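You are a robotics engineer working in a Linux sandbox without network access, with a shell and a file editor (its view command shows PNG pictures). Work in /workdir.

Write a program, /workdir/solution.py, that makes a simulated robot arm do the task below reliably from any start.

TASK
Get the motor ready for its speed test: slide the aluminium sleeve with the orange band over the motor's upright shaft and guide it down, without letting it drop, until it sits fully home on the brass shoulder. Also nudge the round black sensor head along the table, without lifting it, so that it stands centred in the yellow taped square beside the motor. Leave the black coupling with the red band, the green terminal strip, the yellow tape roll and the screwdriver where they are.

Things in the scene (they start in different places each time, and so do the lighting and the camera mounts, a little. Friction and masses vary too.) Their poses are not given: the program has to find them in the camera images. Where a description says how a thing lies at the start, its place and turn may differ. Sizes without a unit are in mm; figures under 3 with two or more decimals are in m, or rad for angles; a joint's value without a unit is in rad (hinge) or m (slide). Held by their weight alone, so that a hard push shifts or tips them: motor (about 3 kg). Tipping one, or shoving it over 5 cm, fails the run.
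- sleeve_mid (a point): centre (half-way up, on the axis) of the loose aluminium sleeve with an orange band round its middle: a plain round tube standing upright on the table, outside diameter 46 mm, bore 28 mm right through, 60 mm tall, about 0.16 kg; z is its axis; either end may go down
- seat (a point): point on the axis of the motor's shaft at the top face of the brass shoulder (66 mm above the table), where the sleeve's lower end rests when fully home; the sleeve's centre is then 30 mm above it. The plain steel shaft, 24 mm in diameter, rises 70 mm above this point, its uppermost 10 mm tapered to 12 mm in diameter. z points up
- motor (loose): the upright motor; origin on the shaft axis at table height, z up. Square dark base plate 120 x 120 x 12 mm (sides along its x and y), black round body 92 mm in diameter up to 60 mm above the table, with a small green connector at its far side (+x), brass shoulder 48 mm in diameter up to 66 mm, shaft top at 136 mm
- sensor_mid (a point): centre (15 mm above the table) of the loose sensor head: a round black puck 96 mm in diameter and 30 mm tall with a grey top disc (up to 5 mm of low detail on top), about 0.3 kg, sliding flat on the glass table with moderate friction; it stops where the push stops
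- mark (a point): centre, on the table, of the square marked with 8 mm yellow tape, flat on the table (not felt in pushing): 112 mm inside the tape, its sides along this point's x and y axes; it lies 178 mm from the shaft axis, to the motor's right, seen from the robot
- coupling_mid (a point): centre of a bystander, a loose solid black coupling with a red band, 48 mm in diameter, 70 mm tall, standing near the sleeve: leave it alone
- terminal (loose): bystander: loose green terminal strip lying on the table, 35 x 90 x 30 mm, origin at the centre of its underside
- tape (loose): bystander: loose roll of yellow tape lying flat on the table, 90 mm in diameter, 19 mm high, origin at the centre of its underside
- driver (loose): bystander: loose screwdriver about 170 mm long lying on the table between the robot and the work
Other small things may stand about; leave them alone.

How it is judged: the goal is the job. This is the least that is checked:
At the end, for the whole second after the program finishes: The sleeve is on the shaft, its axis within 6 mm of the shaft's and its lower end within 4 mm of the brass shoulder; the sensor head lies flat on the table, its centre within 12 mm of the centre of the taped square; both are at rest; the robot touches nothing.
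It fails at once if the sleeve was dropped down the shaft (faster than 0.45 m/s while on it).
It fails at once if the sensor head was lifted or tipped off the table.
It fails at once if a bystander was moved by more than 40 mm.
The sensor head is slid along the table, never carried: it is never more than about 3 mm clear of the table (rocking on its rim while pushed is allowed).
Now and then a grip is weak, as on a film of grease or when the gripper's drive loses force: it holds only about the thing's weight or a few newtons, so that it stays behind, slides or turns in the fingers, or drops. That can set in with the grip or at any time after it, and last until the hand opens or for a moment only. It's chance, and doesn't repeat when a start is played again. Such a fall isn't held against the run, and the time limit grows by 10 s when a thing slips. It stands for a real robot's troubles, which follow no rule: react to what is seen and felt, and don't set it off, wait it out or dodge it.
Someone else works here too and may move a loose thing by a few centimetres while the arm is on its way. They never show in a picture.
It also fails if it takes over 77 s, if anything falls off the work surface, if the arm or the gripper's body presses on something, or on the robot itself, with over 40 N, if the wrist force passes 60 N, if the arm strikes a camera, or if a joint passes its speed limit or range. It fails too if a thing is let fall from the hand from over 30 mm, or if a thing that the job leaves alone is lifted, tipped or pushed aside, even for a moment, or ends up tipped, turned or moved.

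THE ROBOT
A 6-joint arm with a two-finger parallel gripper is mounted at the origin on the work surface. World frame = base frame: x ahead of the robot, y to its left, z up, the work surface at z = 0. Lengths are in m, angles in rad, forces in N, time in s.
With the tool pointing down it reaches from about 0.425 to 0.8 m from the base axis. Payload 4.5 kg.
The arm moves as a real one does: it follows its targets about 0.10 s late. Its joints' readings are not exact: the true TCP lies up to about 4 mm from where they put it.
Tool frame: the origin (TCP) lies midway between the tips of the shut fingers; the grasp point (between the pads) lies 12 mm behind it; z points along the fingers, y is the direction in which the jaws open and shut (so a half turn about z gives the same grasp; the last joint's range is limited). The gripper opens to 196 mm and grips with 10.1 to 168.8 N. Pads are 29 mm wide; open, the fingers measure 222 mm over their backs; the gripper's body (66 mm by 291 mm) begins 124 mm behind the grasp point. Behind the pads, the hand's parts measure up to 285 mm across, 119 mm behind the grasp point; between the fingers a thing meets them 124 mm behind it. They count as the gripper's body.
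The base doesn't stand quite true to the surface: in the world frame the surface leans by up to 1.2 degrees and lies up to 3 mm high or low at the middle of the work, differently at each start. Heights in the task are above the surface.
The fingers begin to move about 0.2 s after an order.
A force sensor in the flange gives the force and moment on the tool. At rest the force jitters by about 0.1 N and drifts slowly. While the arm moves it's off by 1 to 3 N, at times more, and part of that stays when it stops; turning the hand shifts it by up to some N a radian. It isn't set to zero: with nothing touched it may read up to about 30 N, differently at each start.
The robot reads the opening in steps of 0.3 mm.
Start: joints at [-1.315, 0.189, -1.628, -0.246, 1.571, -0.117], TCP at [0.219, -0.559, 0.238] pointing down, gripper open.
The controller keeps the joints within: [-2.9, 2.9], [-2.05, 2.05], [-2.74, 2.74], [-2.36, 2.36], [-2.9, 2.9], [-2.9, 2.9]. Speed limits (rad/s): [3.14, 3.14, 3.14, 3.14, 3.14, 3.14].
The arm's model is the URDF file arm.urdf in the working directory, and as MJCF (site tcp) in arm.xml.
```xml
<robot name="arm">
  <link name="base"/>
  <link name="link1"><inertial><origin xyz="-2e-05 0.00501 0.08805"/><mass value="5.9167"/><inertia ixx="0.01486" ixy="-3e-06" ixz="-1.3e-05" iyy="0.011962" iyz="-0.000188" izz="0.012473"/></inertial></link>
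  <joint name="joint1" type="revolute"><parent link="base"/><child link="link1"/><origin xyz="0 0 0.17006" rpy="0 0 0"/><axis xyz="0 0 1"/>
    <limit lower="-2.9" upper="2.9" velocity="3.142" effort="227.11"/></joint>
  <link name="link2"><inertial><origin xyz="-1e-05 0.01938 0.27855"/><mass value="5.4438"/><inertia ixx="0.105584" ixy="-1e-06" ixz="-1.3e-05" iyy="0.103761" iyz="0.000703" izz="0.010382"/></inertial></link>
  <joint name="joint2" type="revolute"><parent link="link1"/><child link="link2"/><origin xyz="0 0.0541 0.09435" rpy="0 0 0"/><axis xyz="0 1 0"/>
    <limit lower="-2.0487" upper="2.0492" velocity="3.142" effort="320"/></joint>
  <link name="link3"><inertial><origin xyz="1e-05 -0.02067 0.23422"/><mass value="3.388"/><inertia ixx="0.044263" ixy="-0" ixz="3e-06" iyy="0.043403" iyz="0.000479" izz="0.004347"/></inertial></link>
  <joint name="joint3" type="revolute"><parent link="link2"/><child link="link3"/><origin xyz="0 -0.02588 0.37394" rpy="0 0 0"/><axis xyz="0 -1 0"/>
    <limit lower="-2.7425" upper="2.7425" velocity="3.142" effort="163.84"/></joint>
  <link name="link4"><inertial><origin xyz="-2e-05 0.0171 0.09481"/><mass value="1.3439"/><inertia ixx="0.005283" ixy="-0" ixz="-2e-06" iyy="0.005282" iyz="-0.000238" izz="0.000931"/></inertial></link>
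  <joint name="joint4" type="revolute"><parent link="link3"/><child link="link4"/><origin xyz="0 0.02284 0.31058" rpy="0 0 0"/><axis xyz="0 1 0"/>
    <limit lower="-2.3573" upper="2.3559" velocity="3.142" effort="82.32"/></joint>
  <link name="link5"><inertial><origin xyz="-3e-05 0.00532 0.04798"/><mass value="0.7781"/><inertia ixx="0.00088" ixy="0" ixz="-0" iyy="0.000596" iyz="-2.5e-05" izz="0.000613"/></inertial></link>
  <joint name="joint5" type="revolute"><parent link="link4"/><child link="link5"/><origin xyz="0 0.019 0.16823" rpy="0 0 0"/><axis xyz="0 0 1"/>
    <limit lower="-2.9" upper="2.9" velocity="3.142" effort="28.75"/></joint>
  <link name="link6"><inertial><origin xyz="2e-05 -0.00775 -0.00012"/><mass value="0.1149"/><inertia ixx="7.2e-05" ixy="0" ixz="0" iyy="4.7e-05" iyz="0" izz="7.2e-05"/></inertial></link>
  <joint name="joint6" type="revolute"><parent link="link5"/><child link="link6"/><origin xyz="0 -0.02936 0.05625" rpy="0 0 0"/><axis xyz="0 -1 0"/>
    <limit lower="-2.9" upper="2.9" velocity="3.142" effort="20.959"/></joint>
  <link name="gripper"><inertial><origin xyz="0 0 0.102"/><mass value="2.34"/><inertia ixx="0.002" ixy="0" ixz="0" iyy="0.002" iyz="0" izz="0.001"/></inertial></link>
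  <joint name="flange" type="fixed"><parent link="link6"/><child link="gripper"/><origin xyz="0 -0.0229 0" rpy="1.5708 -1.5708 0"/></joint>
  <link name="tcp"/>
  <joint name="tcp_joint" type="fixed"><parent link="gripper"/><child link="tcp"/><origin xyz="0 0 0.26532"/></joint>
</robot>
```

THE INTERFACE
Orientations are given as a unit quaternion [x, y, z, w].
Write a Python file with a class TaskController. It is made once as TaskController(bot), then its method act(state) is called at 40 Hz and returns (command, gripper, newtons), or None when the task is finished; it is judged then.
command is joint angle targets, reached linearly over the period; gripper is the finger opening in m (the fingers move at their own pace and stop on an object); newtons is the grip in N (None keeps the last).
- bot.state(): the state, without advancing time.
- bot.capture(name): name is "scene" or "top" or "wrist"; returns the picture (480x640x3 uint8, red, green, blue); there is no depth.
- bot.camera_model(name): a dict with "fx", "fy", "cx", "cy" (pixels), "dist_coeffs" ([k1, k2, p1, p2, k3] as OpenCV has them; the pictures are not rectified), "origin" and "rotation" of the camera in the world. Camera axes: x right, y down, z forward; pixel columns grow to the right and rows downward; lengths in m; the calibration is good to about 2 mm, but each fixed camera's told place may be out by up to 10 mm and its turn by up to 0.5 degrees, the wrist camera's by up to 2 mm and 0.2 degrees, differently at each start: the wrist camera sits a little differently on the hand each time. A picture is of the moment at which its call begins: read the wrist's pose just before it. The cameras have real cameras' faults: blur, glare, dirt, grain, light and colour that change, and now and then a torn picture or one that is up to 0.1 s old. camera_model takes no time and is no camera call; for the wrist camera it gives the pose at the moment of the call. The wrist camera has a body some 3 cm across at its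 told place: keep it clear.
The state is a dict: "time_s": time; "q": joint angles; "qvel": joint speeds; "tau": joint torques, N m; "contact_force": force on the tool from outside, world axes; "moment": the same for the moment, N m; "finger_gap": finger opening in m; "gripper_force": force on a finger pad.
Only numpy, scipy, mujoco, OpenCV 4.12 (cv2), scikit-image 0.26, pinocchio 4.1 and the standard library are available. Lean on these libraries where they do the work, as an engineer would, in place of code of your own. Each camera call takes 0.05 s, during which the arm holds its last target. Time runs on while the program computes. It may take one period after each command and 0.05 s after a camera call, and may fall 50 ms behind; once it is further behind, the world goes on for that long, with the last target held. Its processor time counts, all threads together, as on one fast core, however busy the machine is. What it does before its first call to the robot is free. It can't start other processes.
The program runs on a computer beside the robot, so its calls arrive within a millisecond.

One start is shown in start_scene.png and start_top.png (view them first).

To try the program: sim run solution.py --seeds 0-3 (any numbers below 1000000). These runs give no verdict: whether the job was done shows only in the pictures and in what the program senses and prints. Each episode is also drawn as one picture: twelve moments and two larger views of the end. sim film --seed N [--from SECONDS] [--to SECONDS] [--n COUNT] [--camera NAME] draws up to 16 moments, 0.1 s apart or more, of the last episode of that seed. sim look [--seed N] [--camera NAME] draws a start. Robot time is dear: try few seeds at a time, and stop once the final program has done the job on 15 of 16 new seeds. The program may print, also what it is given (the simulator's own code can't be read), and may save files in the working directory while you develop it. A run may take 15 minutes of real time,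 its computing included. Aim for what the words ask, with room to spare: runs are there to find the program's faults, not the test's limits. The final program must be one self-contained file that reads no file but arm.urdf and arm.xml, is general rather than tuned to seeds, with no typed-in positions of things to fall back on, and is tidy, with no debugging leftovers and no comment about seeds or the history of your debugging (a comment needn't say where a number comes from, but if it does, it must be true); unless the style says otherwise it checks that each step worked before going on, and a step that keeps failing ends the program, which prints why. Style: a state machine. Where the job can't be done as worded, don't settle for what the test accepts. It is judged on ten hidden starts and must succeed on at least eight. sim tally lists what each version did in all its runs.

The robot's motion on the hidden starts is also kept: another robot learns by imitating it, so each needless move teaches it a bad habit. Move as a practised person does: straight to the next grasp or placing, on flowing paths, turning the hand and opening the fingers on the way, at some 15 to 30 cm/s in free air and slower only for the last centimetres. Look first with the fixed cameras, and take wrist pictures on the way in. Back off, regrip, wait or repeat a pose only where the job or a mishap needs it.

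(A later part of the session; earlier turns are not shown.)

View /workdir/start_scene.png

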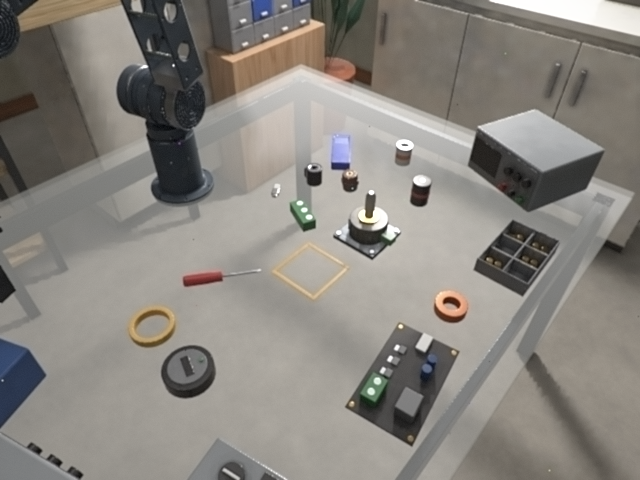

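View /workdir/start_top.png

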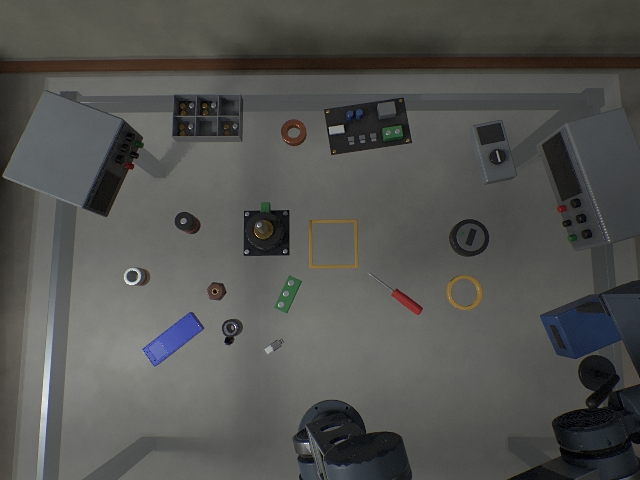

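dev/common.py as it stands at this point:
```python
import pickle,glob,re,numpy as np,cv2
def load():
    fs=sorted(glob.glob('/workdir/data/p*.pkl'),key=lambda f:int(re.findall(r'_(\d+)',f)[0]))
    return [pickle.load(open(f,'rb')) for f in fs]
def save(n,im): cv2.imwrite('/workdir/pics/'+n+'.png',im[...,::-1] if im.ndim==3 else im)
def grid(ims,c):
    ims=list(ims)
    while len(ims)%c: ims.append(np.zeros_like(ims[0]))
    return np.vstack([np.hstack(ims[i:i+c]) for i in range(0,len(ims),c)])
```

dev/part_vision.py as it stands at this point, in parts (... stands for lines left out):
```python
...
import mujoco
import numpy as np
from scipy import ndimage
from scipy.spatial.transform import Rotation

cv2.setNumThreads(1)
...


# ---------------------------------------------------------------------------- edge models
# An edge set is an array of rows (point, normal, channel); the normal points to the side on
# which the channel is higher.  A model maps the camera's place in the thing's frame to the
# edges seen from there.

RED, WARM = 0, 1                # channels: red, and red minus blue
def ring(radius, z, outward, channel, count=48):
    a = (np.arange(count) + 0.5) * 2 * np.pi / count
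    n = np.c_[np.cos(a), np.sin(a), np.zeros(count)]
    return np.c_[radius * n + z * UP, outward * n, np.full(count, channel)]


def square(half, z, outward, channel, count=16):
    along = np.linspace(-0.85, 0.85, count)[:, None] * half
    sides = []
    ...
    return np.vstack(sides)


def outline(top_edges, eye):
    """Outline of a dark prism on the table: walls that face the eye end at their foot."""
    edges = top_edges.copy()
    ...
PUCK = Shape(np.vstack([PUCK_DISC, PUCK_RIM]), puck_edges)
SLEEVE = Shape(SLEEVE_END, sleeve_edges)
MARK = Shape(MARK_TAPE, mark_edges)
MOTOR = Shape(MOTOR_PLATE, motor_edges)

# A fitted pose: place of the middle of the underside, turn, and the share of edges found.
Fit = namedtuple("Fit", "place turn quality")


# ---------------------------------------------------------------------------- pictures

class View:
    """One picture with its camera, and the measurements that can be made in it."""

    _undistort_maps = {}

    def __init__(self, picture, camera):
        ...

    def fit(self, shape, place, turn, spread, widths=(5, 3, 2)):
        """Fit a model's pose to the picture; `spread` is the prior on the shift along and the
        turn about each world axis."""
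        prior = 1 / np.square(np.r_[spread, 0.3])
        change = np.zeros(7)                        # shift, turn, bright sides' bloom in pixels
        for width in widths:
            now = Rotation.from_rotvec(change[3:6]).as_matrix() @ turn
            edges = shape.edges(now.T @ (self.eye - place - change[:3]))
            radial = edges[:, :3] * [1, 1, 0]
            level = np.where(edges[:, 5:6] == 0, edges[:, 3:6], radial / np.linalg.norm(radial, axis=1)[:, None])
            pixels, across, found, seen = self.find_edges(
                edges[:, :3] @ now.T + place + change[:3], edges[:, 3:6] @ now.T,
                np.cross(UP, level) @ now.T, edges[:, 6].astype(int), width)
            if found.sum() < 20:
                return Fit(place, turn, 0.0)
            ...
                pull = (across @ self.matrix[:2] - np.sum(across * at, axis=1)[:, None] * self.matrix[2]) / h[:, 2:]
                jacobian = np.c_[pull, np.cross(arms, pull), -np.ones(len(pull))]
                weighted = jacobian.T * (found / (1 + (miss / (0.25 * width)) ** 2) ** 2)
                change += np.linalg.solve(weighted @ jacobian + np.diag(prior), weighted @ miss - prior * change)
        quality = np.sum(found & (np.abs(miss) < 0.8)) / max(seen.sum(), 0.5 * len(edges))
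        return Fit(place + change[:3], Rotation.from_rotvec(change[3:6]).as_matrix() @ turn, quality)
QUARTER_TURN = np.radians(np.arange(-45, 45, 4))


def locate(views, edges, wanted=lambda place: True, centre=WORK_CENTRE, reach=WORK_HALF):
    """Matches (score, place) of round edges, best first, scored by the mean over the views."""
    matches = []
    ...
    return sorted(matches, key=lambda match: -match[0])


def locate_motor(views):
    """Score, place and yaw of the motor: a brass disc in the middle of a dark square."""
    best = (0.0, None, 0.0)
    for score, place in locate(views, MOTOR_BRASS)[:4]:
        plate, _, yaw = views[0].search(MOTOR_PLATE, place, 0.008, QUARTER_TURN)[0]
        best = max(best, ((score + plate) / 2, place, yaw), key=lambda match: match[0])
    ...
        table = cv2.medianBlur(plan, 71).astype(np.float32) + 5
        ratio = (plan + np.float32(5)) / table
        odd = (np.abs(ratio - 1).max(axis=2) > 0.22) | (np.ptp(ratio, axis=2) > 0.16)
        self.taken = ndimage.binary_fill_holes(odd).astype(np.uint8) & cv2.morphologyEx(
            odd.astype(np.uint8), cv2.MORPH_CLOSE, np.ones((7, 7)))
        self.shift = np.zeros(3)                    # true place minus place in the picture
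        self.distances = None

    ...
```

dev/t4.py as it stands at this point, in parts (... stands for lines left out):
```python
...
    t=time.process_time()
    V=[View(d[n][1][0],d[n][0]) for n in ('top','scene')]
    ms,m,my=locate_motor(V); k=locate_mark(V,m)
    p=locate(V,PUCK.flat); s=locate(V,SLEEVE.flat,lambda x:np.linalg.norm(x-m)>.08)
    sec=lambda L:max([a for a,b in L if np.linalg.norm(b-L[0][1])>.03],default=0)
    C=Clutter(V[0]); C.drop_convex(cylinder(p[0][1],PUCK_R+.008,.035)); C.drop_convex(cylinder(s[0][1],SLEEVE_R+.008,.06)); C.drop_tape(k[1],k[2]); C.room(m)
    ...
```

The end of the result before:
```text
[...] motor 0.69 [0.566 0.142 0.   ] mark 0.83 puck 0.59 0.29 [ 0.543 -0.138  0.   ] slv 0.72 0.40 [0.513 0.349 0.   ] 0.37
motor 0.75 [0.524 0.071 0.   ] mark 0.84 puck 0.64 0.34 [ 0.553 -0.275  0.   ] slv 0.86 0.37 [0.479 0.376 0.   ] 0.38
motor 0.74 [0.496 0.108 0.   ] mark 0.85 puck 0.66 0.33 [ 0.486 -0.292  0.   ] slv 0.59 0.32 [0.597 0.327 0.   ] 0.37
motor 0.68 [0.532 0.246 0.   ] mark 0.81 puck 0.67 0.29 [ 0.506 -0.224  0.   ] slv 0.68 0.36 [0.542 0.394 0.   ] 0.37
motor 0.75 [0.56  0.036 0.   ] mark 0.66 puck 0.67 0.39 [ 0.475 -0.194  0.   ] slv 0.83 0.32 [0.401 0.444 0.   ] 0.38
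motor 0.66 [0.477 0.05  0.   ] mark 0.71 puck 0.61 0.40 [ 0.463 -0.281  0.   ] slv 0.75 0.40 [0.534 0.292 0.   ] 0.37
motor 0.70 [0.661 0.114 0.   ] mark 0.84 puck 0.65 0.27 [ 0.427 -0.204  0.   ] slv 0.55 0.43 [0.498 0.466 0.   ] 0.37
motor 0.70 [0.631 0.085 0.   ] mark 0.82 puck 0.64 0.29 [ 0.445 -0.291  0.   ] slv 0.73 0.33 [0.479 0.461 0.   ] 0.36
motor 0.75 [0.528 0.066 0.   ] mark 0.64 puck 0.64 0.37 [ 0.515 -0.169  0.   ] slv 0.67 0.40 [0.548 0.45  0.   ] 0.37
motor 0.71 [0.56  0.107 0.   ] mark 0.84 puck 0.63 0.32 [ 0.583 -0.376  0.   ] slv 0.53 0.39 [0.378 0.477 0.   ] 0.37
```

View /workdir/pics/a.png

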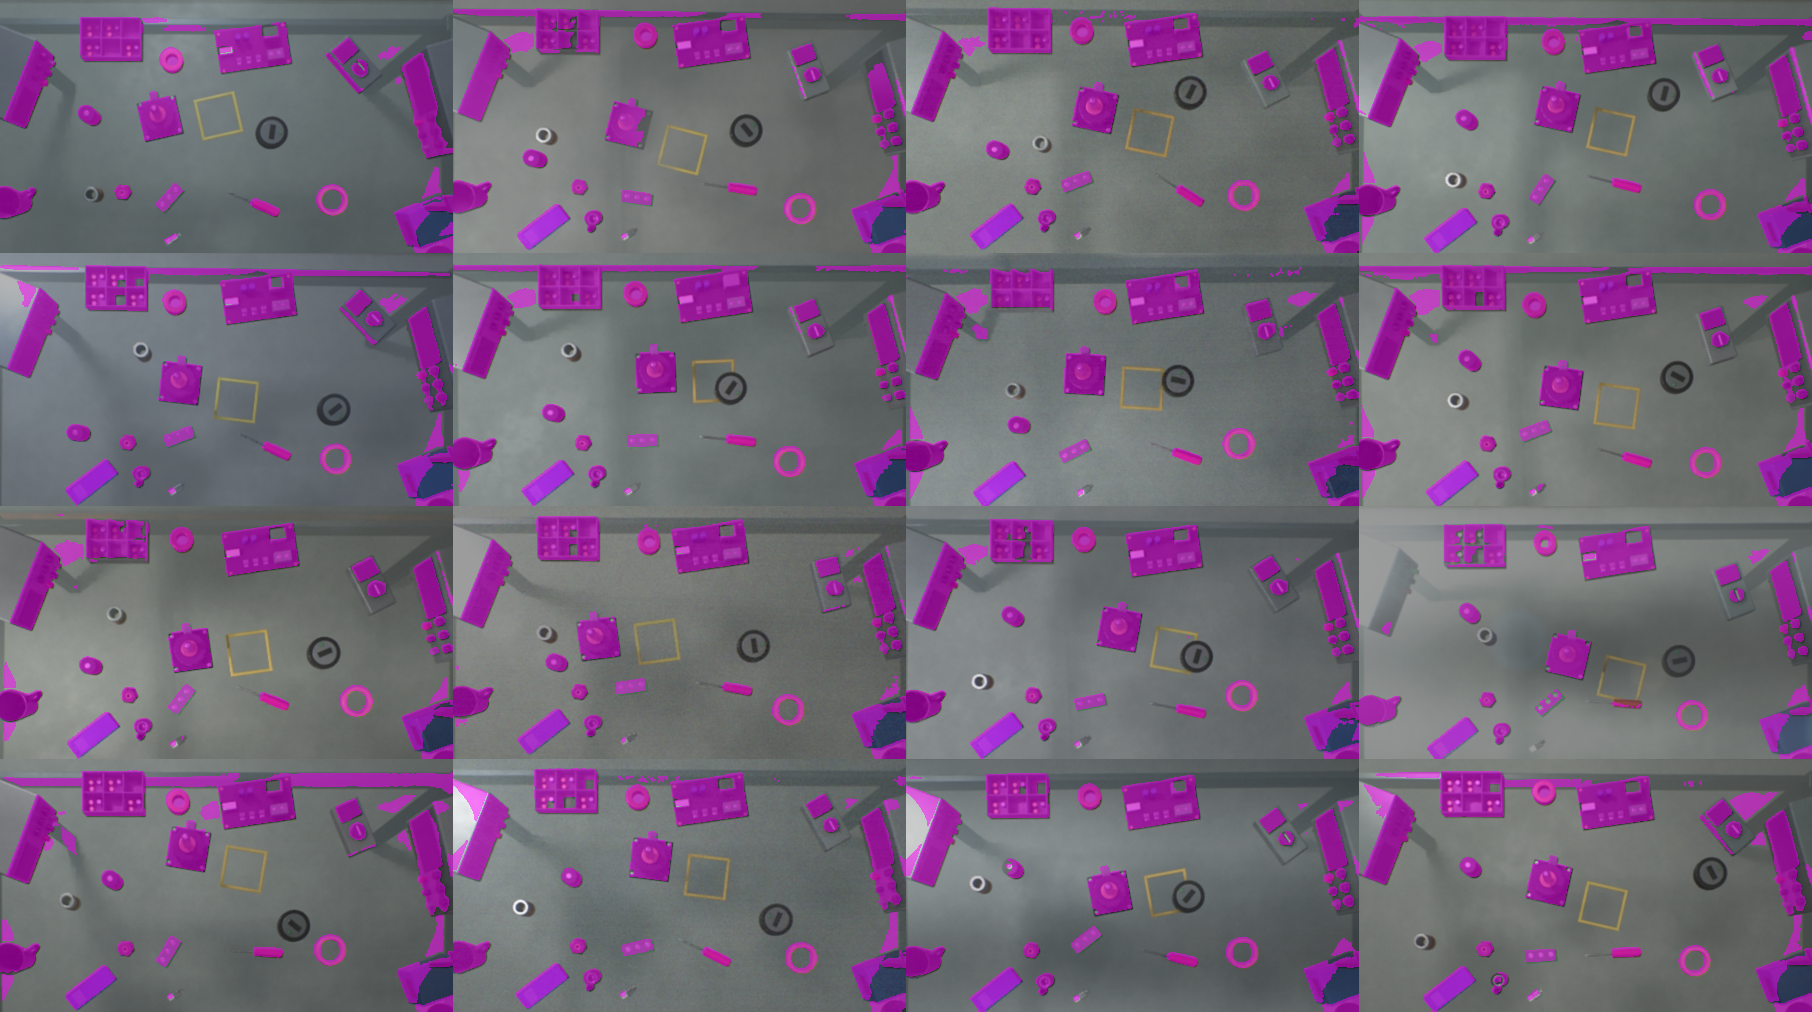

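```bash
cd /workdir/dev; python - <<'E'
s=open('part_vision.py').read()
def rep(a,b):
    global s
    assert a in s,a
    s=s.replace(a,b)
rep("""# An edge set is an array of rows (point, normal, channel); the normal points to the side on
# which the channel is higher.  A model maps the camera's place in the thing's frame to the
# edges seen from there.""","""# An edge set is an array of rows (point, normal, channel, tangent); the normal points to the
# side on which the channel is higher.  A model maps the camera's place in the thing's frame to
# the edges seen from there.""")
rep("outward * n, np.full(count, channel)]","outward * n, np.full(count, channel), np.cross(UP, n)]")
s=s[:s.index("def square(")]+'''def line(middle, tangent, half, normal, channel, count):
    points = middle + np.linspace(-0.85, 0.85, count)[:, None] * half * tangent
    return np.c_[points, np.tile(np.r_[normal, channel, tangent], (count, 1))]


def square(half, z, outward, channel, count=16):
    return np.vstack([line(half * n + z * UP, np.cross(UP, n), half, outward * n, channel, count)
                      for n in map(heading, np.arange(4) * np.pi / 2)])


'''+s[s.index("def outline("):]
rep("""            radial = edges[:, :3] * [1, 1, 0]
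            level = np.where(edges[:, 5:6] == 0, edges[:, 3:6], radial / np.linalg.norm(radial, axis=1)[:, None])
""","")
rep("np.cross(UP, level) @ now.T","edges[:, 7:] @ now.T")
rep("""        turn about each world axis.\"\"\"
        prior = 1 / np.square(np.r_[spread, 0.3])
""","""        turn about each of the thing's axes.\"\"\"
        axes = block_diag(turn, turn, 1)
        prior = axes / np.square(np.r_[spread, 0.3]) @ axes.T
""")
rep("+ np.diag(prior), weighted @ miss - prior * change","+ prior, weighted @ miss - prior @ change")
rep("from scipy.spatial","from scipy.linalg import block_diag\nfrom scipy.spatial")
s=s[:s.index("def locate(")]+'''def locate(views, shape, wanted=lambda place: True):
    """Matches (score, place) of a round thing in the top and scene views, best first."""
    matches = []
    for view in views:
        for _, place, _ in view.search(shape.flat, WORK_CENTRE, WORK_HALF, count=3):
            if wanted(place):
                top, scene = (v.search(shape.flat, place, 0.025)[0] for v in views)
                trusted, place = (views[0], top[1]) if top[0] > 0.7 * scene[0] else (views[1], scene[1])
                quality = trusted.fit(shape, place, np.eye(3), ON_TABLE, (2, 1.5)).quality
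                matches.append((0.4 * top[0] + 0.25 * scene[0] + 0.35 * quality, place))
    return sorted(matches, key=lambda match: -match[0])


'''+s[s.index("def locate_motor("):]
rep("locate(views, MOTOR_BRASS)[:4]","locate(views, BRASS)[:4]")
rep("MOTOR = Shape(","BRASS = Shape(MOTOR_BRASS, lambda eye: not_behind(MOTOR_BRASS, eye, SHAFT_R, SHAFT_H))\nMOTOR = Shape(")
rep('''Fit = namedtuple("Fit", "place turn quality")
''','''Fit = namedtuple("Fit", "place turn quality")

# How far a fit may shift along and turn about the thing's x, y and z.
ON_TABLE = (0.01, 0.01, 0.002, 1e-4, 1e-4, 1e-4)
ROUND = (0.02, 0.02, 0.01, 1e-3, 1e-3, 1e-4)
ANGULAR = (0.02, 0.02, 0.01, 1e-3, 1e-3, 0.1)
LEANING = (0.02, 0.02, 0.01, 0.004, 0.004, 0.1)
IN_HAND = (0.02, 0.02, 0.02, 0.002, 0.2, 1e-4)
''')
rep("""        self.taken = ndimage.binary_fill_holes(odd).astype(np.uint8) & cv2.morphologyEx(
            odd.astype(np.uint8), cv2.MORPH_CLOSE, np.ones((7, 7)))
""","""        contrast = cv2.morphologyEx(ratio.mean(axis=2), cv2.MORPH_GRADIENT, np.ones((3, 3)))
        edgy = contrast > max(0.06, 3.5 * np.median(contrast))
        outlined = cv2.morphologyEx(edgy.astype(np.uint8), cv2.MORPH_CLOSE, np.ones((3, 3)))
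        self.taken = odd.astype(np.uint8) | cv2.erode(outlined, np.ones((2, 2)))
""")
open('part_vision.py','w').write(s)
E
sed -i 's/PUCK.flat)/PUCK)/; s/SLEEVE.flat,/SLEEVE,/' t4.py; OMP_NUM_THREADS=1 python t4.py
cat > part_control.py <<'E'


# ---------------------------------------------------------------------------- the arm
# A hand pose is (x, y, z, yaw, tilt about world x, tilt about world y).  At yaw 0 and no tilt
# the fingers point down, the jaws open along y and the wrist camera is on the +x side.

DOWN = np.diag([1.0, -1.0, -1.0])
JOINT_LIMITS = np.array([2.9, 2.05, 2.74, 2.36, 2.9, 2.9]) - 0.02


def hand_pose(place, yaw, tilt=(0.0, 0.0)):
    return np.r_[place, yaw, tilt[:2]]


def hand_turn(pose):
    return Rotation.from_rotvec([pose[4], pose[5], 0]).as_matrix() @ turn_z(pose[3]) @ DOWN


def span(change):
    """Length of a change of pose; a turn counts as the travel that takes as long."""
    return max(np.linalg.norm(change[:3]), 0.16 * np.linalg.norm(change[3:]))


def finger_corners(gap, sides=(-1, 1), depths=(0.0,)):
    """Corners of the fingers in the tool frame."""
    return np.array([[x, side * (gap / 2 + y), -depth] for side in sides for depth in depths
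                     for x in (-PAD_HALF, 0, PAD_HALF) for y in (0, FINGER_T)])


class Arm:
    """Forward and inverse kinematics."""

    def __init__(self):
        self.model = mujoco.MjModel.from_xml_path("arm.xml")
        self.data = mujoco.MjData(self.model)
        self.site = self.model.site("tcp").id

    def tool(self, q):
        self.data.qpos[:] = q
        mujoco.mj_kinematics(self.model, self.data)
        return self.data.site_xpos[self.site].copy(), self.data.site_xmat[self.site].reshape(3, 3).copy()

    def jacobian(self):
        """Jacobian at the joints last given to tool()."""
        jacobian = np.zeros((6, 6))
        mujoco.mj_comPos(self.model, self.data)
        mujoco.mj_jacSite(self.model, self.data, jacobian[:3], jacobian[3:], self.site)
        return jacobian

    def joints(self, pose, q, steps=3):
        """Joints near q that give the pose, and by how much they miss it."""
        goal = hand_turn(pose)
        for _ in range(steps):
            place, turn = self.tool(q)
            error = np.r_[pose[:3] - place, Rotation.from_matrix(goal @ turn.T).as_rotvec()]
            j = self.jacobian()
            q = q + np.clip(np.linalg.solve(j.T @ j + 1e-5 * np.eye(6), j.T @ error), -0.3, 0.3)
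            q = np.clip(q, -JOINT_LIMITS, JOINT_LIMITS)
        return q, span(error)

    @staticmethod
    def can_face(place, yaw):
        """Whether the last joint's range allows this yaw with the fingers down at this place."""
        base = np.arctan2(place[1], place[0]) - np.arcsin(0.07 / np.hypot(place[0], place[1]))
        return abs(yaw - base) < 2.8


class Thing:
    """Running estimate of where a thing stands, from sightings made while the hand moves."""

    def __init__(self, shape, spread, place, yaw=0.0):
        self.shape, self.spread = shape, spread
        self.place, self.turn = place.copy(), turn_z(yaw)
        self.variance = np.array([0.008, 0.008, 0.006]) ** 2
        self.steady_sightings = 0

    @property
    def yaw(self):
        return np.arctan2(self.turn[1, 0], self.turn[0, 0])

    def measure(self, view, reach=0.055):
        """The thing's pose in this view, or None."""
        yaws = self.yaw + np.array([0, -0.08, 0.08, -0.16, 0.16] if self.spread[5] > 0.01 else [0])
        score, place, yaw = view.search(self.shape.flat, self.place, reach, yaws)[0]
        if score < 0.15:
            return None
        fit = view.fit(self.shape, place, turn_z(yaw), self.spread)
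        return fit if fit.quality > 0.55 else None

    def update(self, fit, sideways, upward):
        """Take in a sighting.  A picture may be old, so it counts less the faster the camera moved."""
        noise = (np.array([0.001, 0.001, 0.002]) + 0.04 * np.array([sideways, sideways, upward])) ** 2
        self.variance += 0.0005 ** 2
        if np.linalg.norm((fit.place - self.place)[:2]) > 0.002 + 3 * np.sqrt(noise[0] + self.variance[0]):
            self.variance[:2] = 0.03 ** 2           # it has been moved
            self.steady_sightings = 0
        gain = self.variance / (self.variance + noise)
        self.place = self.place + gain * (fit.place - self.place)
        self.variance *= 1 - gain
        self.turn = fit.turn
        self.steady_sightings += sideways < 0.06


# ---------------------------------------------------------------------------- the job

PERIOD, LAG = 0.025, 0.10
FAST, NEAR, PUSH, SLIDE, FEEL = 0.28, 0.13, 0.11, 0.07, 0.02        # speeds of the hand
ACCELERATION, BRAKING = 0.9, 0.45
PUSH_GAP, PUSH_HEIGHT, STAND_OFF = 0.060, 0.014, 0.014
PUCK_AHEAD = PAD_HALF + np.sqrt(PUCK_R ** 2 - (PUSH_GAP / 2) ** 2)  # when against both fingers
OPEN_GAP, SHUT_GAP, GRIP, GRASP_HEIGHT = 0.074, 0.030, 45.0, 0.022
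PUCK_TOLERANCE = 0.006
TRIES = 4

PushPlan = namedtuple("PushPlan", "skew bow")


class GiveUp(Exception):
    """The job can't go on; the message says why."""


class TaskController:
    """The state machine.  Each state is a generator of commands that returns the next state."""

    def __init__(self, bot):
        self.bot = bot
        self.arm = Arm()
        self.state = None
        self.gap, self.grip = PUSH_GAP, GRIP
        self.velocity = np.zeros(6)
        self.forces = deque(maxlen=8)
        self.last_look = -1.0
        self.failures = {}
        self.sleeve_home = False
        self.machine = self.run()

    def act(self, state):
        self.state = state
        self.forces.append(np.asarray(state["contact_force"]))
        return next(self.machine, None)

    def run(self):
        self.q = np.array(self.state["q"])
        place, turn = self.arm.tool(self.q)
        self.pose = hand_pose(place, np.arctan2(turn[1, 0], turn[0, 0]))
        self.clock = self.time
        step = self.survey
        try:
            while step:
                step = yield from step()
            print("Done: the sleeve is home and the sensor head is in its square.")
        except GiveUp as reason:
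            print(f"Giving up in {step.__name__}: {reason}")
            yield from self.wait(0.3)

    def retry(self, why, step):
        """Go on with `step` after a failure, unless that failure keeps coming."""
        self.failures[why] = self.failures.get(why, 0) + 1
        if self.failures[why] >= TRIES:
            raise GiveUp(f"{why} ({TRIES} times)")
        print(f"{self.time:.1f} s: {why}; going to {step.__name__}")
        return step

    # ------------------------------------------------------------------ moving

    @property
    def time(self):
        return self.state["time_s"]

    def tool(self):
        return self.arm.tool(self.state["q"])

    @staticmethod
    def toward(change, speed, passing=0.0):
        """Velocity that covers this change of pose and brakes to `passing` at its end."""
        distance = span(change)
        allowed = passing + np.sqrt(2 * BRAKING * distance + 0.055 ** 2) - 0.055
        return change * (min(speed, allowed) / max(distance, 1e-9))

    def command(self, velocity, before_picture=False):
        """Advance the hand's target, easing toward `velocity`.  The target stands still during a
        picture, so it runs half that time ahead before and catches up after."""
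        until = self.time + PERIOD * (2 if before_picture else 1)
        for _ in range(int(np.clip(round((until - self.clock) / PERIOD), 1, 2))):
            change = 0.55 * (velocity - self.velocity)
            self.velocity = self.velocity + change * min(1, ACCELERATION * PERIOD / max(span(change), 1e-9))
            self.pose = self.pose + self.velocity * PERIOD
        self.clock = until
        self.q, miss = self.arm.joints(self.pose, self.q)
        if miss > 0.02:
            raise GiveUp("the way leads out of the arm's reach")
        return self.q, self.gap, self.grip

    def tick(self, velocity, look=None, every=0.3):
        """One period of motion, then a wrist picture for `look` if one is due."""
        due = look is not None and self.time - self.last_look >= every
        yield self.command(velocity, due)
        if due:
            self.last_look = self.time
            look(self.wrist_view())
            self.state = self.bot.state()

    def move(self, goal, speed=FAST, within=0.0007, passing=0.0, look=None, every=0.3, stop=None):
        """Head for a pose, which may be a function, until `within` it.  The hand keeps its
        velocity, so that moves flow into each other.  Returns False if `stop` ended the move."""
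        while True:
            change = (goal() if callable(goal) else goal) - self.pose
            if stop and stop():
                return False
            if span(change) <= within:
                return True
            yield from self.tick(self.toward(change, speed, passing), look, every)

    def wait(self, seconds, until=None):
        end = self.time + seconds
        while self.time < end - 1e-6 and not (until and until()):
            yield self.command(np.zeros(6))

    def halt(self):
        """Stop where the hand is now rather than where its target has got to."""
        self.pose[:3] = self.tool()[0]
        self.velocity[:] = 0

    def rise(self, height, **options):
        goal = self.pose.copy()
        goal[2] = max(goal[2], height)
        return (yield from self.move(goal, **options))

    def pass_shaft(self, goal, **options):
        """Hop over the motor's shaft if it stands in the way to the pose goal()."""
        start, way = self.pose.copy(), goal() - self.pose
        length = max(np.linalg.norm(way[:2]), 1e-6)
        offset = self.motor.place[:2] - start[:2]
        along = offset @ way[:2] / length
        half_chord = np.sqrt(max(0.085 ** 2 - (offset @ offset - along ** 2), 0))
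        if half_chord > 0 and -half_chord < along < length + half_chord:
            for distance in (along - half_chord, along + half_chord):
                via = start + way * np.clip(distance / length, 0, 1)
                via[2] = max(via[2], self.motor.place[2] + SHAFT_H + 0.03)
                yield from self.move(via, within=0.03, passing=0.2, **options)

    def come_down(self, goal, thing, gate, look, within):
        """Descend to goal(), but not below the height `gate` over the thing's foot before the
        hand is lined up with a fresh sighting.  Returns None, or what went wrong."""
        thing.steady_sightings = 0
        deadline, zero = self.time + 3.0, None
        while True:
            change = goal() - self.pose
            if span(change) <= within:
                return None
            level, floor = change * [1, 1, 0, 1, 1, 1], thing.place[2] + gate
            if zero is None and thing.steady_sightings and span(level) < 0.003 and self.pose[2] < floor + 0.02:
                zero = np.median(self.forces, axis=0)
            if zero is None:
                change[2] = floor - self.pose[2]
                if self.time > deadline:
                    return "not seen"
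            elif self.forces[-1][2] - zero[2] > 7:
                self.halt()
                yield from self.rise(floor + 0.02, speed=NEAR, within=0.01)
                return "bumped"
            velocity = self.toward(level, FAST) + self.toward(change * [0, 0, 1, 0, 0, 0], NEAR)
            yield from self.tick(velocity, look if self.pose[2] > floor - 0.002 else None, 0.2)

    # ------------------------------------------------------------------ looking

    def fixed_view(self, name):
        camera = self.bot.camera_model(name)
        return View(self.bot.capture(name), camera)

    def wrist_view(self):
        """A wrist picture with the hand's own parts masked out."""
        self.state = self.bot.state()
        view = self.fixed_view("wrist")
        view.clear[HAND_ROW:] = 0
        place, turn = self.tool()
        for side in (-1, 1):
            view.cover(place + finger_corners(self.state["finger_gap"], (side,), (0, FINGER_LEN)) @ turn.T)
        return view

    def sight(self, thing, view, reach=0.055):
        """Look for a thing in a wrist view and update its estimate; returns the fit or None."""
        fit = thing.measure(view, reach)
        if fit:
            place, _ = self.tool()
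            twist = self.arm.jacobian() @ self.state["qvel"]
            speed = twist[:3] + np.cross(twist[3:], fit.place - place)
            thing.update(fit, np.linalg.norm(speed[:2]), abs(speed[2]))
        return fit

    def see_puck(self, view):
        puck = self.sight(self.puck, view)
        view.cover(cylinder(self.puck.place, PUCK_R, DISC_H))
        mark = self.sight(self.mark, view, 0.03)
        if mark:
            self.clutter.shift = (self.mark.place - self.surveyed_mark) * [1, 1, 0]
        return puck, mark

    def see_held_sleeve(self, view):
        """Measure how the sleeve sits in the fingers, as its pose in the tool frame."""
        place, turn = self.tool()
        foot, axes = place + turn @ self.held.place, turn @ self.held.turn
        top = foot + SLEEVE_H * axes[:, 2]
        top = view.search(SLEEVE_END, top - SLEEVE_H * UP, 0.015)[0][1] + SLEEVE_H * UP
        fit = view.fit(SLEEVE, top - SLEEVE_H * axes[:, 2], axes, IN_HAND)
        if fit.quality > 0.55:
            self.held = Fit(turn.T @ (fit.place - place), turn.T @ fit.turn, fit.quality)
            self.held_seen = self.time
        view.cover(cylinder(place + turn @ self.held.place, SLEEVE_R, SLEEVE_H, turn @ self.held.turn))

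    def see_sleeve_and_motor(self, view):
        self.see_held_sleeve(view)
        self.sight(self.motor, view, 0.045)

    # ------------------------------------------------------------------ states: the layout

    def survey(self):
        """Find everything with the fixed cameras."""
        views = [self.fixed_view("top"), self.fixed_view("scene")]
        motor_score, motor, motor_yaw = locate_motor(views)
        scores = {"motor": motor_score}
        if motor_score > 0.45:
            scores["taped square"], mark, mark_yaw = locate_mark(views, motor)
            beside = lambda place: np.linalg.norm(place - motor) > PLATE_HALF + SLEEVE_R
            scores["sensor head"], puck = locate(views, PUCK, beside)[0]
            scores["sleeve"], sleeve = locate(views, SLEEVE, beside)[0]
        missing = [name for name, score in scores.items() if score <= 0.45]
        if missing:
            yield from self.wait(0.2)
            return self.retry(f"the fixed cameras don't show the {missing[0]}", self.survey)
        self.motor = Thing(MOTOR, LEANING, motor, motor_yaw)
        self.mark = Thing(MARK, ANGULAR, mark, mark_yaw)
        self.puck = Thing(PUCK, ROUND, puck)
        self.sleeve = Thing(SLEEVE, ROUND, sleeve)
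        self.surveyed_mark = mark
        self.clutter = Clutter(views[0])
        self.clutter.drop_convex(cylinder(puck, PUCK_R + 0.008, DISC_H))
        self.clutter.drop_convex(cylinder(sleeve, SLEEVE_R + 0.008, SLEEVE_H))
        self.clutter.drop_tape(mark, mark_yaw)
        self.state = self.bot.state()
        self.clock = self.time
        return self.reach_puck

    # ------------------------------------------------------------------ states: the sensor head

    def push_way(self, plan):
        """The hand's yaw and the puck's start, midway point and end under a plan."""
        start, end = self.puck.place, self.mark.place
        way = (end - start) * [1, 1, 0]
        yaw = np.arctan2(way[1], way[0]) + plan.skew
        return yaw, start, (start + end) / 2 + plan.bow * np.cross(UP, unit(way)), end

    def plan_push(self):
        """The straightest push that keeps the fingers and the puck clear of other things.  The
        puck stays between the two fingertips as long as they face roughly the way it goes."""
        options = []
        for bow in (0, -0.02, 0.02, -0.04, 0.04):
            for skew in (0, -0.15, 0.15, -0.3, 0.3, -0.45, 0.45):
                yaw, start, midway, end = self.push_way(PushPlan(skew, bow))
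                behind = start - (PUCK_AHEAD + STAND_OFF) * heading(yaw)
                bend = np.arctan2(abs(bow), np.linalg.norm(end - start) / 2)
                if abs(skew) + bend > 0.5 or not self.arm.can_face(behind, yaw):
                    continue
                lane = np.vstack([np.linspace(start, midway, 15), np.linspace(midway, end, 15)])
                hand = np.vstack([behind, lane - PUCK_AHEAD * heading(yaw)])
                room = min(self.clutter.room(hand[:, None] + finger_corners(PUSH_GAP) @ turn_z(yaw).T),
                           self.clutter.room(lane[4:-4]) - PUCK_R)
                options.append((min(room, 0.016) - 0.008 * abs(skew) - 0.15 * abs(bow), skew, bow))
        if not options:
            raise GiveUp("the hand can't get behind the sensor head")
        return PushPlan(*max(options)[1:])

    def reach_puck(self):
        """Come down behind the puck, the camera facing it and the square."""
        self.gap = PUSH_GAP
        self.push_plan, planned_for = self.plan_push(), self.puck.place

        def look(view):
            nonlocal planned_for
            self.see_puck(view)
            if np.linalg.norm((self.puck.place - planned_for)[:2]) > 0.012:
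                self.push_plan, planned_for = self.plan_push(), self.puck.place

        def behind(height=PUSH_HEIGHT):
            yaw = self.push_way(self.push_plan)[0]
            return hand_pose(self.puck.place - (PUCK_AHEAD + STAND_OFF) * heading(yaw) + height * UP, yaw)

        above = lambda: behind(0.095)
        yield from self.pass_shaft(above)
        yield from self.move(above, within=0.14)
        yield from self.move(above, within=0.035, look=look)
        trouble = yield from self.come_down(behind, self.puck, DISC_H + 0.017, look, within=0.006)
        if trouble:
            return self.retry(f"sensor head {trouble} on the way down", self.find_puck)
        return self.push_puck

    def push_puck(self):
        """Push the puck between two fingertips until it is at the square's centre."""
        yaw, start, midway, _ = self.push_way(self.push_plan)
        ahead = deque([PUCK_AHEAD * heading(yaw)], maxlen=3)        # puck as seen from the hand
        zero = np.median(self.forces, axis=0)
        lost = False

        def look(view):
            nonlocal lost
            place = self.tool()[0]
            in_contact = (place - start) @ heading(yaw) > 0.004 - PUCK_AHEAD
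            if in_contact:
                self.puck.place = place + ahead[-1] - PUSH_HEIGHT * UP
                self.puck.variance[:2] = 0.03 ** 2
            puck, _ = self.see_puck(view)
            if puck and in_contact:
                seen = (puck.place - place) * [1, 1, 0]
                lost = np.linalg.norm(seen - ahead[0]) > 0.015
                ahead.append(seen)

        def over(place):
            return hand_pose(place - np.median(ahead, axis=0) + PUSH_HEIGHT * UP, yaw)

        stop = lambda: lost or np.linalg.norm(self.forces[-1] - zero) > 12
        end = lambda: over(self.mark.place)
        pushed = True
        if self.push_plan.bow:
            pushed = yield from self.move(over(midway), PUSH, 0.02, PUSH, look, 0.5, stop)
        pushed = pushed and (yield from self.move(end, PUSH, 0.03, 0, look, 0.5, stop))
        pushed = pushed and (yield from self.move(end, PUSH / 2, 0.0007, 0, look, 0.25, stop))
        if pushed:
            yield from self.wait(LAG)
        else:
            self.halt()
        self.puck.place = self.pose[:3] + np.median(ahead, axis=0) - PUSH_HEIGHT * UP
        return self.leave_puck

    def leave_puck(self):
        """Draw back and up, checking the puck against the square on the way."""
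        misses = []

        def look(view):
            self.puck.variance[:2] = 0.03 ** 2
            puck, mark = self.see_puck(view)
            if puck and mark:
                misses.append(np.linalg.norm((puck.place - mark.place)[:2]))

        back = self.pose - hand_pose(0.016 * heading(self.pose[3]), 0)
        yield from self.move(back + hand_pose(0.008 * UP, 0), NEAR, within=0.010, passing=0.05)
        yield from self.move(back + hand_pose(0.085 * UP, 0), within=0.035, passing=0.15, look=look, every=0.2)
        if not misses:
            return self.find_puck
        if np.mean(misses) > PUCK_TOLERANCE:
            return self.retry("the sensor head is off centre", self.reach_puck)
        return self.check_job if self.sleeve_home else self.reach_sleeve

    def find_puck(self):
        raise GiveUp("todo")
        yield

    # ------------------------------------------------------------------ states: the sleeve

    def plan_grasp(self):
        """The yaw nearest to the present one that leaves the open fingers room."""
        options = []
        for yaw in self.pose[3] + np.radians(np.arange(-180, 181, 7.5)):
            if self.arm.can_face(self.sleeve.place, yaw) and self.arm.can_face(self.motor.place, yaw):
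                room = self.clutter.room(self.sleeve.place + finger_corners(OPEN_GAP) @ turn_z(yaw).T)
                options.append((min(room, 0.028) - 0.006 * abs(yaw - self.pose[3]), yaw))
        return max(options)[1]

    def reach_sleeve(self):
        """Go to the sleeve, seeing the motor on the way, and bring the fingers down round it."""
        self.gap = OPEN_GAP
        yaw, planned_for = self.plan_grasp(), self.sleeve.place

        def look(view):
            nonlocal yaw, planned_for
            self.sight(self.sleeve, view)
            if np.linalg.norm((self.sleeve.place - planned_for)[:2]) > 0.012:
                yaw, planned_for = self.plan_grasp(), self.sleeve.place

        around = lambda height=GRASP_HEIGHT: hand_pose(self.sleeve.place + height * UP, yaw)
        above = lambda: around(0.13)
        yield from self.pass_shaft(above, look=lambda view: self.sight(self.motor, view), every=0.5)
        yield from self.move(above, within=0.14)
        yield from self.move(above, within=0.035, look=look)
        trouble = yield from self.come_down(around, self.sleeve, SLEEVE_H + 0.025, look, within=0.004)
        if trouble:
            return self.retry(f"sleeve {trouble} on the way down", self.find_sleeve)
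        self.gap = SHUT_GAP
        yield from self.move(around, NEAR)
        return self.grip_sleeve

    def holding(self):
        return abs(self.state["finger_gap"] - 2 * SLEEVE_R) < 0.004

    def grip_sleeve(self):
        """Wait for the fingers to press on something as thick as the sleeve."""
        yield from self.wait(0.8, lambda: self.holding() and self.state["gripper_force"] > 0.7 * GRIP)
        if not self.holding():
            return self.retry("the fingers didn't close on the sleeve", self.find_sleeve)
        place, turn = self.tool()
        self.held = Fit(turn.T @ (self.sleeve.place - place), DOWN, 1.0)
        self.held_seen = -1.0
        return self.carry_sleeve

    def over_shaft(self, height):
        """Hand pose that lines the held sleeve up with the shaft, its foot `height` over the table."""
        axis = self.motor.turn[:, 2]
        pose = hand_pose(np.zeros(3), self.pose[3])
        tilt = np.cross(hand_turn(pose) @ self.held.turn[:, 2], axis)
        pose[4:] = tilt[:2]
        pose[:3] = self.motor.place + height * axis - hand_turn(pose) @ self.held.place
        return pose

    def carry_sleeve(self):
        """Lift the sleeve and take it over the shaft, watching that it stays put in the fingers."""
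        lost = lambda: not self.holding()
        watch = dict(look=self.see_held_sleeve, every=0.25, stop=lost)

        def short_of_shaft():
            goal = self.over_shaft(SHAFT_H + 0.035)
            goal[:2] -= 0.05 * unit((self.motor.place - self.sleeve.place)[:2])
            return goal

        carried = yield from self.rise(self.pose[2] + 0.115, within=0.035, passing=0.15, **watch)
        carried = carried and (yield from self.move(short_of_shaft, within=0.025, passing=0.15, **watch))
        watch["look"] = self.see_sleeve_and_motor
        carried = carried and (yield from self.move(lambda: self.over_shaft(SHAFT_H + 0.03), within=0.015, **watch))
        if not carried:
            return self.retry("the sleeve slipped out", self.find_sleeve)
        return self.line_up

    def line_up(self):
        """Sink toward the shaft's tip until fresh pictures agree that the sleeve is over it."""
        self.motor.steady_sightings = 0
        deadline = self.time + 3.0
        while self.holding():
            change = self.over_shaft(SHAFT_H + 0.005) - self.pose
            level = change * [1, 1, 0, 1, 1, 1]
            fresh = self.motor.steady_sightings >= 2 and self.time - self.held_seen < 0.3
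            if fresh and span(level) < 0.001 and change[2] > -0.008:
                return self.slide_on
            if self.time > deadline:
                raise GiveUp("the sleeve and the shaft can't be seen well enough to line them up")
            velocity = self.toward(level, FAST) + self.toward(change - level, 0.045)
            yield from self.tick(velocity, self.see_sleeve_and_motor, 0.2)
        return self.retry("the sleeve slipped out", self.find_sleeve)

    def slide_on(self):
        """Guide the sleeve down the shaft, giving way to side forces, until the shoulder stops it."""
        axis = self.motor.turn[:, 2]
        zero = np.median(self.forces, axis=0)
        deadline = self.time + 8.0
        while self.time < deadline:
            place, turn = self.tool()
            height = (place + turn @ self.held.place - self.motor.place) @ axis
            force = np.mean(list(self.forces)[-2:], axis=0) - zero
            side = force * [1, 1, 0]
            if height < SEAT_H + 0.008 and (force[2] > 4 or height < SEAT_H - 0.008):
                self.halt()
                return self.release
            if force[2] > 15:
                break
            speed = 0.04 if height > SHAFT_H - 0.012 else np.clip(4 * (height - SEAT_H - 0.006), FEEL, SLIDE)
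            speed *= np.clip(1.25 - force[2] / 8, -0.1, 1)
            give = 0.0012 * unit(side) * np.clip(np.linalg.norm(side) - 2, 0, 12)
            yield self.command(hand_pose(give - speed * axis, 0))
        self.halt()
        yield from self.move(lambda: hand_pose(self.pose[:3] * [1, 1, 0], *[self.pose[3], self.pose[4:]])
                             + hand_pose(self.over_shaft(SHAFT_H + 0.025)[2] * UP, 0), SLIDE, within=0.005)
        return self.retry("the sleeve caught on the shaft", self.line_up)

    def release(self):
        """Let go and rise clear of the shaft."""
        self.gap = OPEN_GAP
        yield from self.wait(0.8, lambda: self.state["finger_gap"] > 2 * SLEEVE_R + 0.008)
        yield from self.rise(self.motor.place[2] + SHAFT_H + 0.025, speed=0.2, within=0.002)
        yield from self.wait(LAG)
        return self.check_job

    def check_job(self):
        view = self.wrist_view()
        seat = self.motor.place + SEAT_H * self.motor.turn[:, 2]
        fit = Thing(SLEEVE, ROUND, seat).measure(view, 0.015)
        print("final", fit and (fit.place - seat, fit.quality))
        return None
        yield

    def find_sleeve(self):
        yield from self.wait(1.5)
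        self.wrist_view(); self.fixed_view("top"); self.fixed_view("scene")
        raise GiveUp("todo")
E
cat > wrap.py <<'E'


import os, pickle, time as _t
_Base = TaskController
class _Bot:
    def __init__(s, b): s.b=b; s.pics=[]
    def state(s): return s.b.state()
    def camera_model(s,n): return s.b.camera_model(n)
    def capture(s,n):
        st=s.b.state(); m=s.b.camera_model(n); im=s.b.capture(n); s.pics.append((n,st,m,im)); return im
class TaskController(_Base):
    def __init__(s, bot):
        super().__init__(_Bot(bot)); s.log=[]; s.ev=[]; s.name=''
        np.set_printoptions(precision=1,suppress=True,linewidth=200)
    def sight(s,thing,view,*a):
        f=super().sight(thing,view,*a); n=[k for k in('puck','mark','motor','sleeve') if getattr(s,k) is thing]
        s.ev.append((s.time,len(s.bot.pics)-1,n[0] if n else '?',f,thing.place.copy(),s.velocity.copy())); return f
    def see_held_sleeve(s,view):
        r=super().see_held_sleeve(view); s.ev.append((s.time,len(s.bot.pics)-1,'held',s.held if s.held_seen==s.time else None,s.held.place,s.velocity.copy())); return r
    def act(s,st):
        try: r=super().act(st)
        except Exception:
            import traceback; print(traceback.format_exc()); r=None
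        g=s.machine.gi_yieldfrom; n=g.gi_code.co_name if g else 'end'
        if n!=s.name: s.name=n; s.ev.append((st['time_s'],-1,n,None,None,None))
        s.log.append((st,s.pose.copy(),n))
        if r is None:
            key='%d'%(abs(s.bot.pics[0][2]['origin'][0])*1e6)
            print('key',key,' '.join('%s@%.1f'%(e[2],e[0]) for e in s.ev if e[1]<0))
            pickle.dump((s.log,s.ev,s.bot.pics),open('/workdir/data/r%s.pkl'%key,'wb'))
        return r
E
cat > build.sh <<'E'
cd /workdir/dev; cat part_vision.py part_control.py > ../solution.py; cat ../solution.py wrap.py $1 > run.py
E
cat > show.py <<'E'
import sys; from common import *
np.set_printoptions(precision=1,suppress=True,linewidth=200)
log,ev,pics=pickle.load(open('/workdir/data/r%s.pkl'%sys.argv[1],'rb'))
for t,i,n,f,p,v in ev:
    if i<0: print('%.2f ---- %s'%(t,n))
    else: print('%.2f #%d %s'%(t,i,n),'None' if f is None else '%s q%.2f tilt %s'%(f[0]*1e3,f[2],np.degrees(f[1][:2,2])),'est',p*1e3,'v',v[:3]*1e3)
if len(sys.argv)>2:
    for st,pose,n in log:
        if n in sys.argv[2].split(','): print('%.3f'%st['time_s'],n,pose[:3]*1e3,st['contact_force'],'%.1f %.1f'%(st['finger_gap']*1e3,st['gripper_force']))
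ims=[cv2.putText(cv2.convertScaleAbs(p[3][:320,120:520] if p[0]=='wrist' else cv2.resize(p[3],(400,320)),alpha=1.3),'%d %.1f'%(i,p[1]['time_s']),(5,20),0,.6,(255,255,0),1) for i,p in enumerate(pics)]
save('a',grid(ims,6))
E
sed -i 's/^import sys; from common import \*/import sys; from common import *\nclass U(pickle.Unpickler):\n    def find_class(s,m,n):\n        return (lambda *a:a) if n=="Fit" else super().find_class(m,n)/' show.py; sed -i 's/f,thing.place.copy()/f and tuple(f),thing.place.copy()/; s/s.held if s.held_seen/tuple(s.held) if s.held_seen/' wrap.py
sh build.sh; cd ..; sim run dev/run.py --seeds 0-1
```

View /workdir/pics/a.png

```text
motor 0.73 [0.578 0.199 0.   ] mark 0.82 puck 0.80 0.25 [ 0.53  -0.137  0.   ] slv 0.61 0.41 [0.344 0.393 0.   ] 0.46
motor 0.71 [0.553 0.152 0.   ] mark 0.82 puck 0.79 0.36 [ 0.536 -0.201  0.   ] slv 0.80 0.36 [0.517 0.394 0.   ] 0.42
motor 0.79 [0.601 0.109 0.   ] mark 0.84 puck 0.79 0.36 [ 0.648 -0.175  0.   ] slv 0.79 0.38 [0.493 0.268 0.   ] 0.41
motor 0.79 [0.604 0.084 0.   ] mark 0.85 puck 0.76 0.35 [ 0.643 -0.236  0.   ] slv 0.83 0.29 [0.386 0.384 0.   ] 0.40
motor 0.78 [0.54  0.137 0.   ] mark 0.82 puck 0.77 0.28 [ 0.457 -0.324  0.   ] slv 0.78 0.36 [0.628 0.247 0.   ] 0.41
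motor 0.78 [0.57 0.07 0.  ] mark 0.62 puck 0.79 0.34 [ 0.521 -0.155  0.   ] slv 0.80 0.37 [0.627 0.321 0.   ] 0.40
motor 0.77 [0.566 0.142 0.   ] mark 0.83 puck 0.76 0.33 [ 0.543 -0.138  0.   ] slv 0.76 0.38 [0.513 0.349 0.   ] 0.41
motor 0.82 [0.524 0.071 0.   ] mark 0.84 puck 0.79 0.34 [ 0.553 -0.275  0.   ] slv 0.86 0.35 [0.479 0.376 0.   ] 0.41
motor 0.81 [0.496 0.108 0.   ] mark 0.85 puck 0.79 0.34 [ 0.486 -0.292  0.   ] slv 0.71 0.35 [0.597 0.327 0.   ] 0.41
motor 0.76 [0.532 0.246 0.   ] mark 0.81 puck 0.80 0.31 [ 0.506 -0.224  0.   ] slv 0.75 0.40 [0.542 0.394 0.   ] 0.41
motor 0.81 [0.56  0.036 0.   ] mark 0.66 puck 0.81 0.41 [ 0.475 -0.194  0.   ] slv 0.84 0.31 [0.399 0.444 0.   ] 0.41
motor 0.73 [0.477 0.05  0.   ] mark 0.71 puck 0.75 0.35 [ 0.463 -0.281  0.   ] slv 0.81 0.36 [0.534 0.292 0.   ] 0.41
motor 0.78 [0.661 0.114 0.   ] mark 0.84 puck 0.79 0.30 [ 0.427 -0.204  0.   ] slv 0.65 0.45 [0.498 0.466 0.   ] 0.42
motor 0.76 [0.631 0.085 0.   ] mark 0.82 puck 0.79 0.29 [ 0.445 -0.291  0.   ] slv 0.80 0.39 [0.479 0.461 0.   ] 0.41
motor 0.81 [0.528 0.066 0.   ] mark 0.64 puck 0.77 0.36 [ 0.514 -0.168  0.   ] slv 0.75 0.39 [0.548 0.45  0.   ] 0.40
motor 0.78 [0.56  0.107 0.   ] mark 0.84 puck 0.77 0.33 [ 0.583 -0.376  0.   ] slv 0.66 0.38 [0.378 0.477 0.   ] 0.42
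seed 0: ran (16.28 s, 0.43 s of it while the program computed)
  peaks (forces smoothed over 0.04 s; joint_speed as a share of its limit): {'wrist_N': 7.28, 'joint_speed': 0.49}
  printed:
    final (array([0., 0., 0.]), np.float64(0.9009009009009009))
    Done: the sleeve is home and the sensor head is in its square.
    key 336379 reach_puck@0.0 push_puck@3.3 leave_puck@5.7 reach_sleeve@6.1 grip_sleeve@9.3 carry_sleeve@9.5 line_up@11.1 slide_on@11.6 release@13.7 end@14.9
seed 1: ran (16.83 s, 0.43 s of it while the program computed)
  peaks (forces smoothed over 0.04 s; joint_speed as a share of its limit): {'wrist_N': 9.05, 'joint_speed': 0.35}
  printed:
    final (array([0., 0., 0.]), np.float64(0.853448275862069))
    Done: the sleeve is home and the sensor head is in its square.
    key 333729 reach_puck@0.0 push_puck@3.3 leave_puck@5.6 reach_sleeve@6.0 grip_sleeve@9.3 carry_sleeve@9.5 line_up@11.4 slide_on@12.2 release@14.4 end@15.5
seed 0 drawn, picture: /workdir/pics/film_19_0.png
seed 1 drawn, picture: /workdir/pics/film_19_1.png
2 run
```

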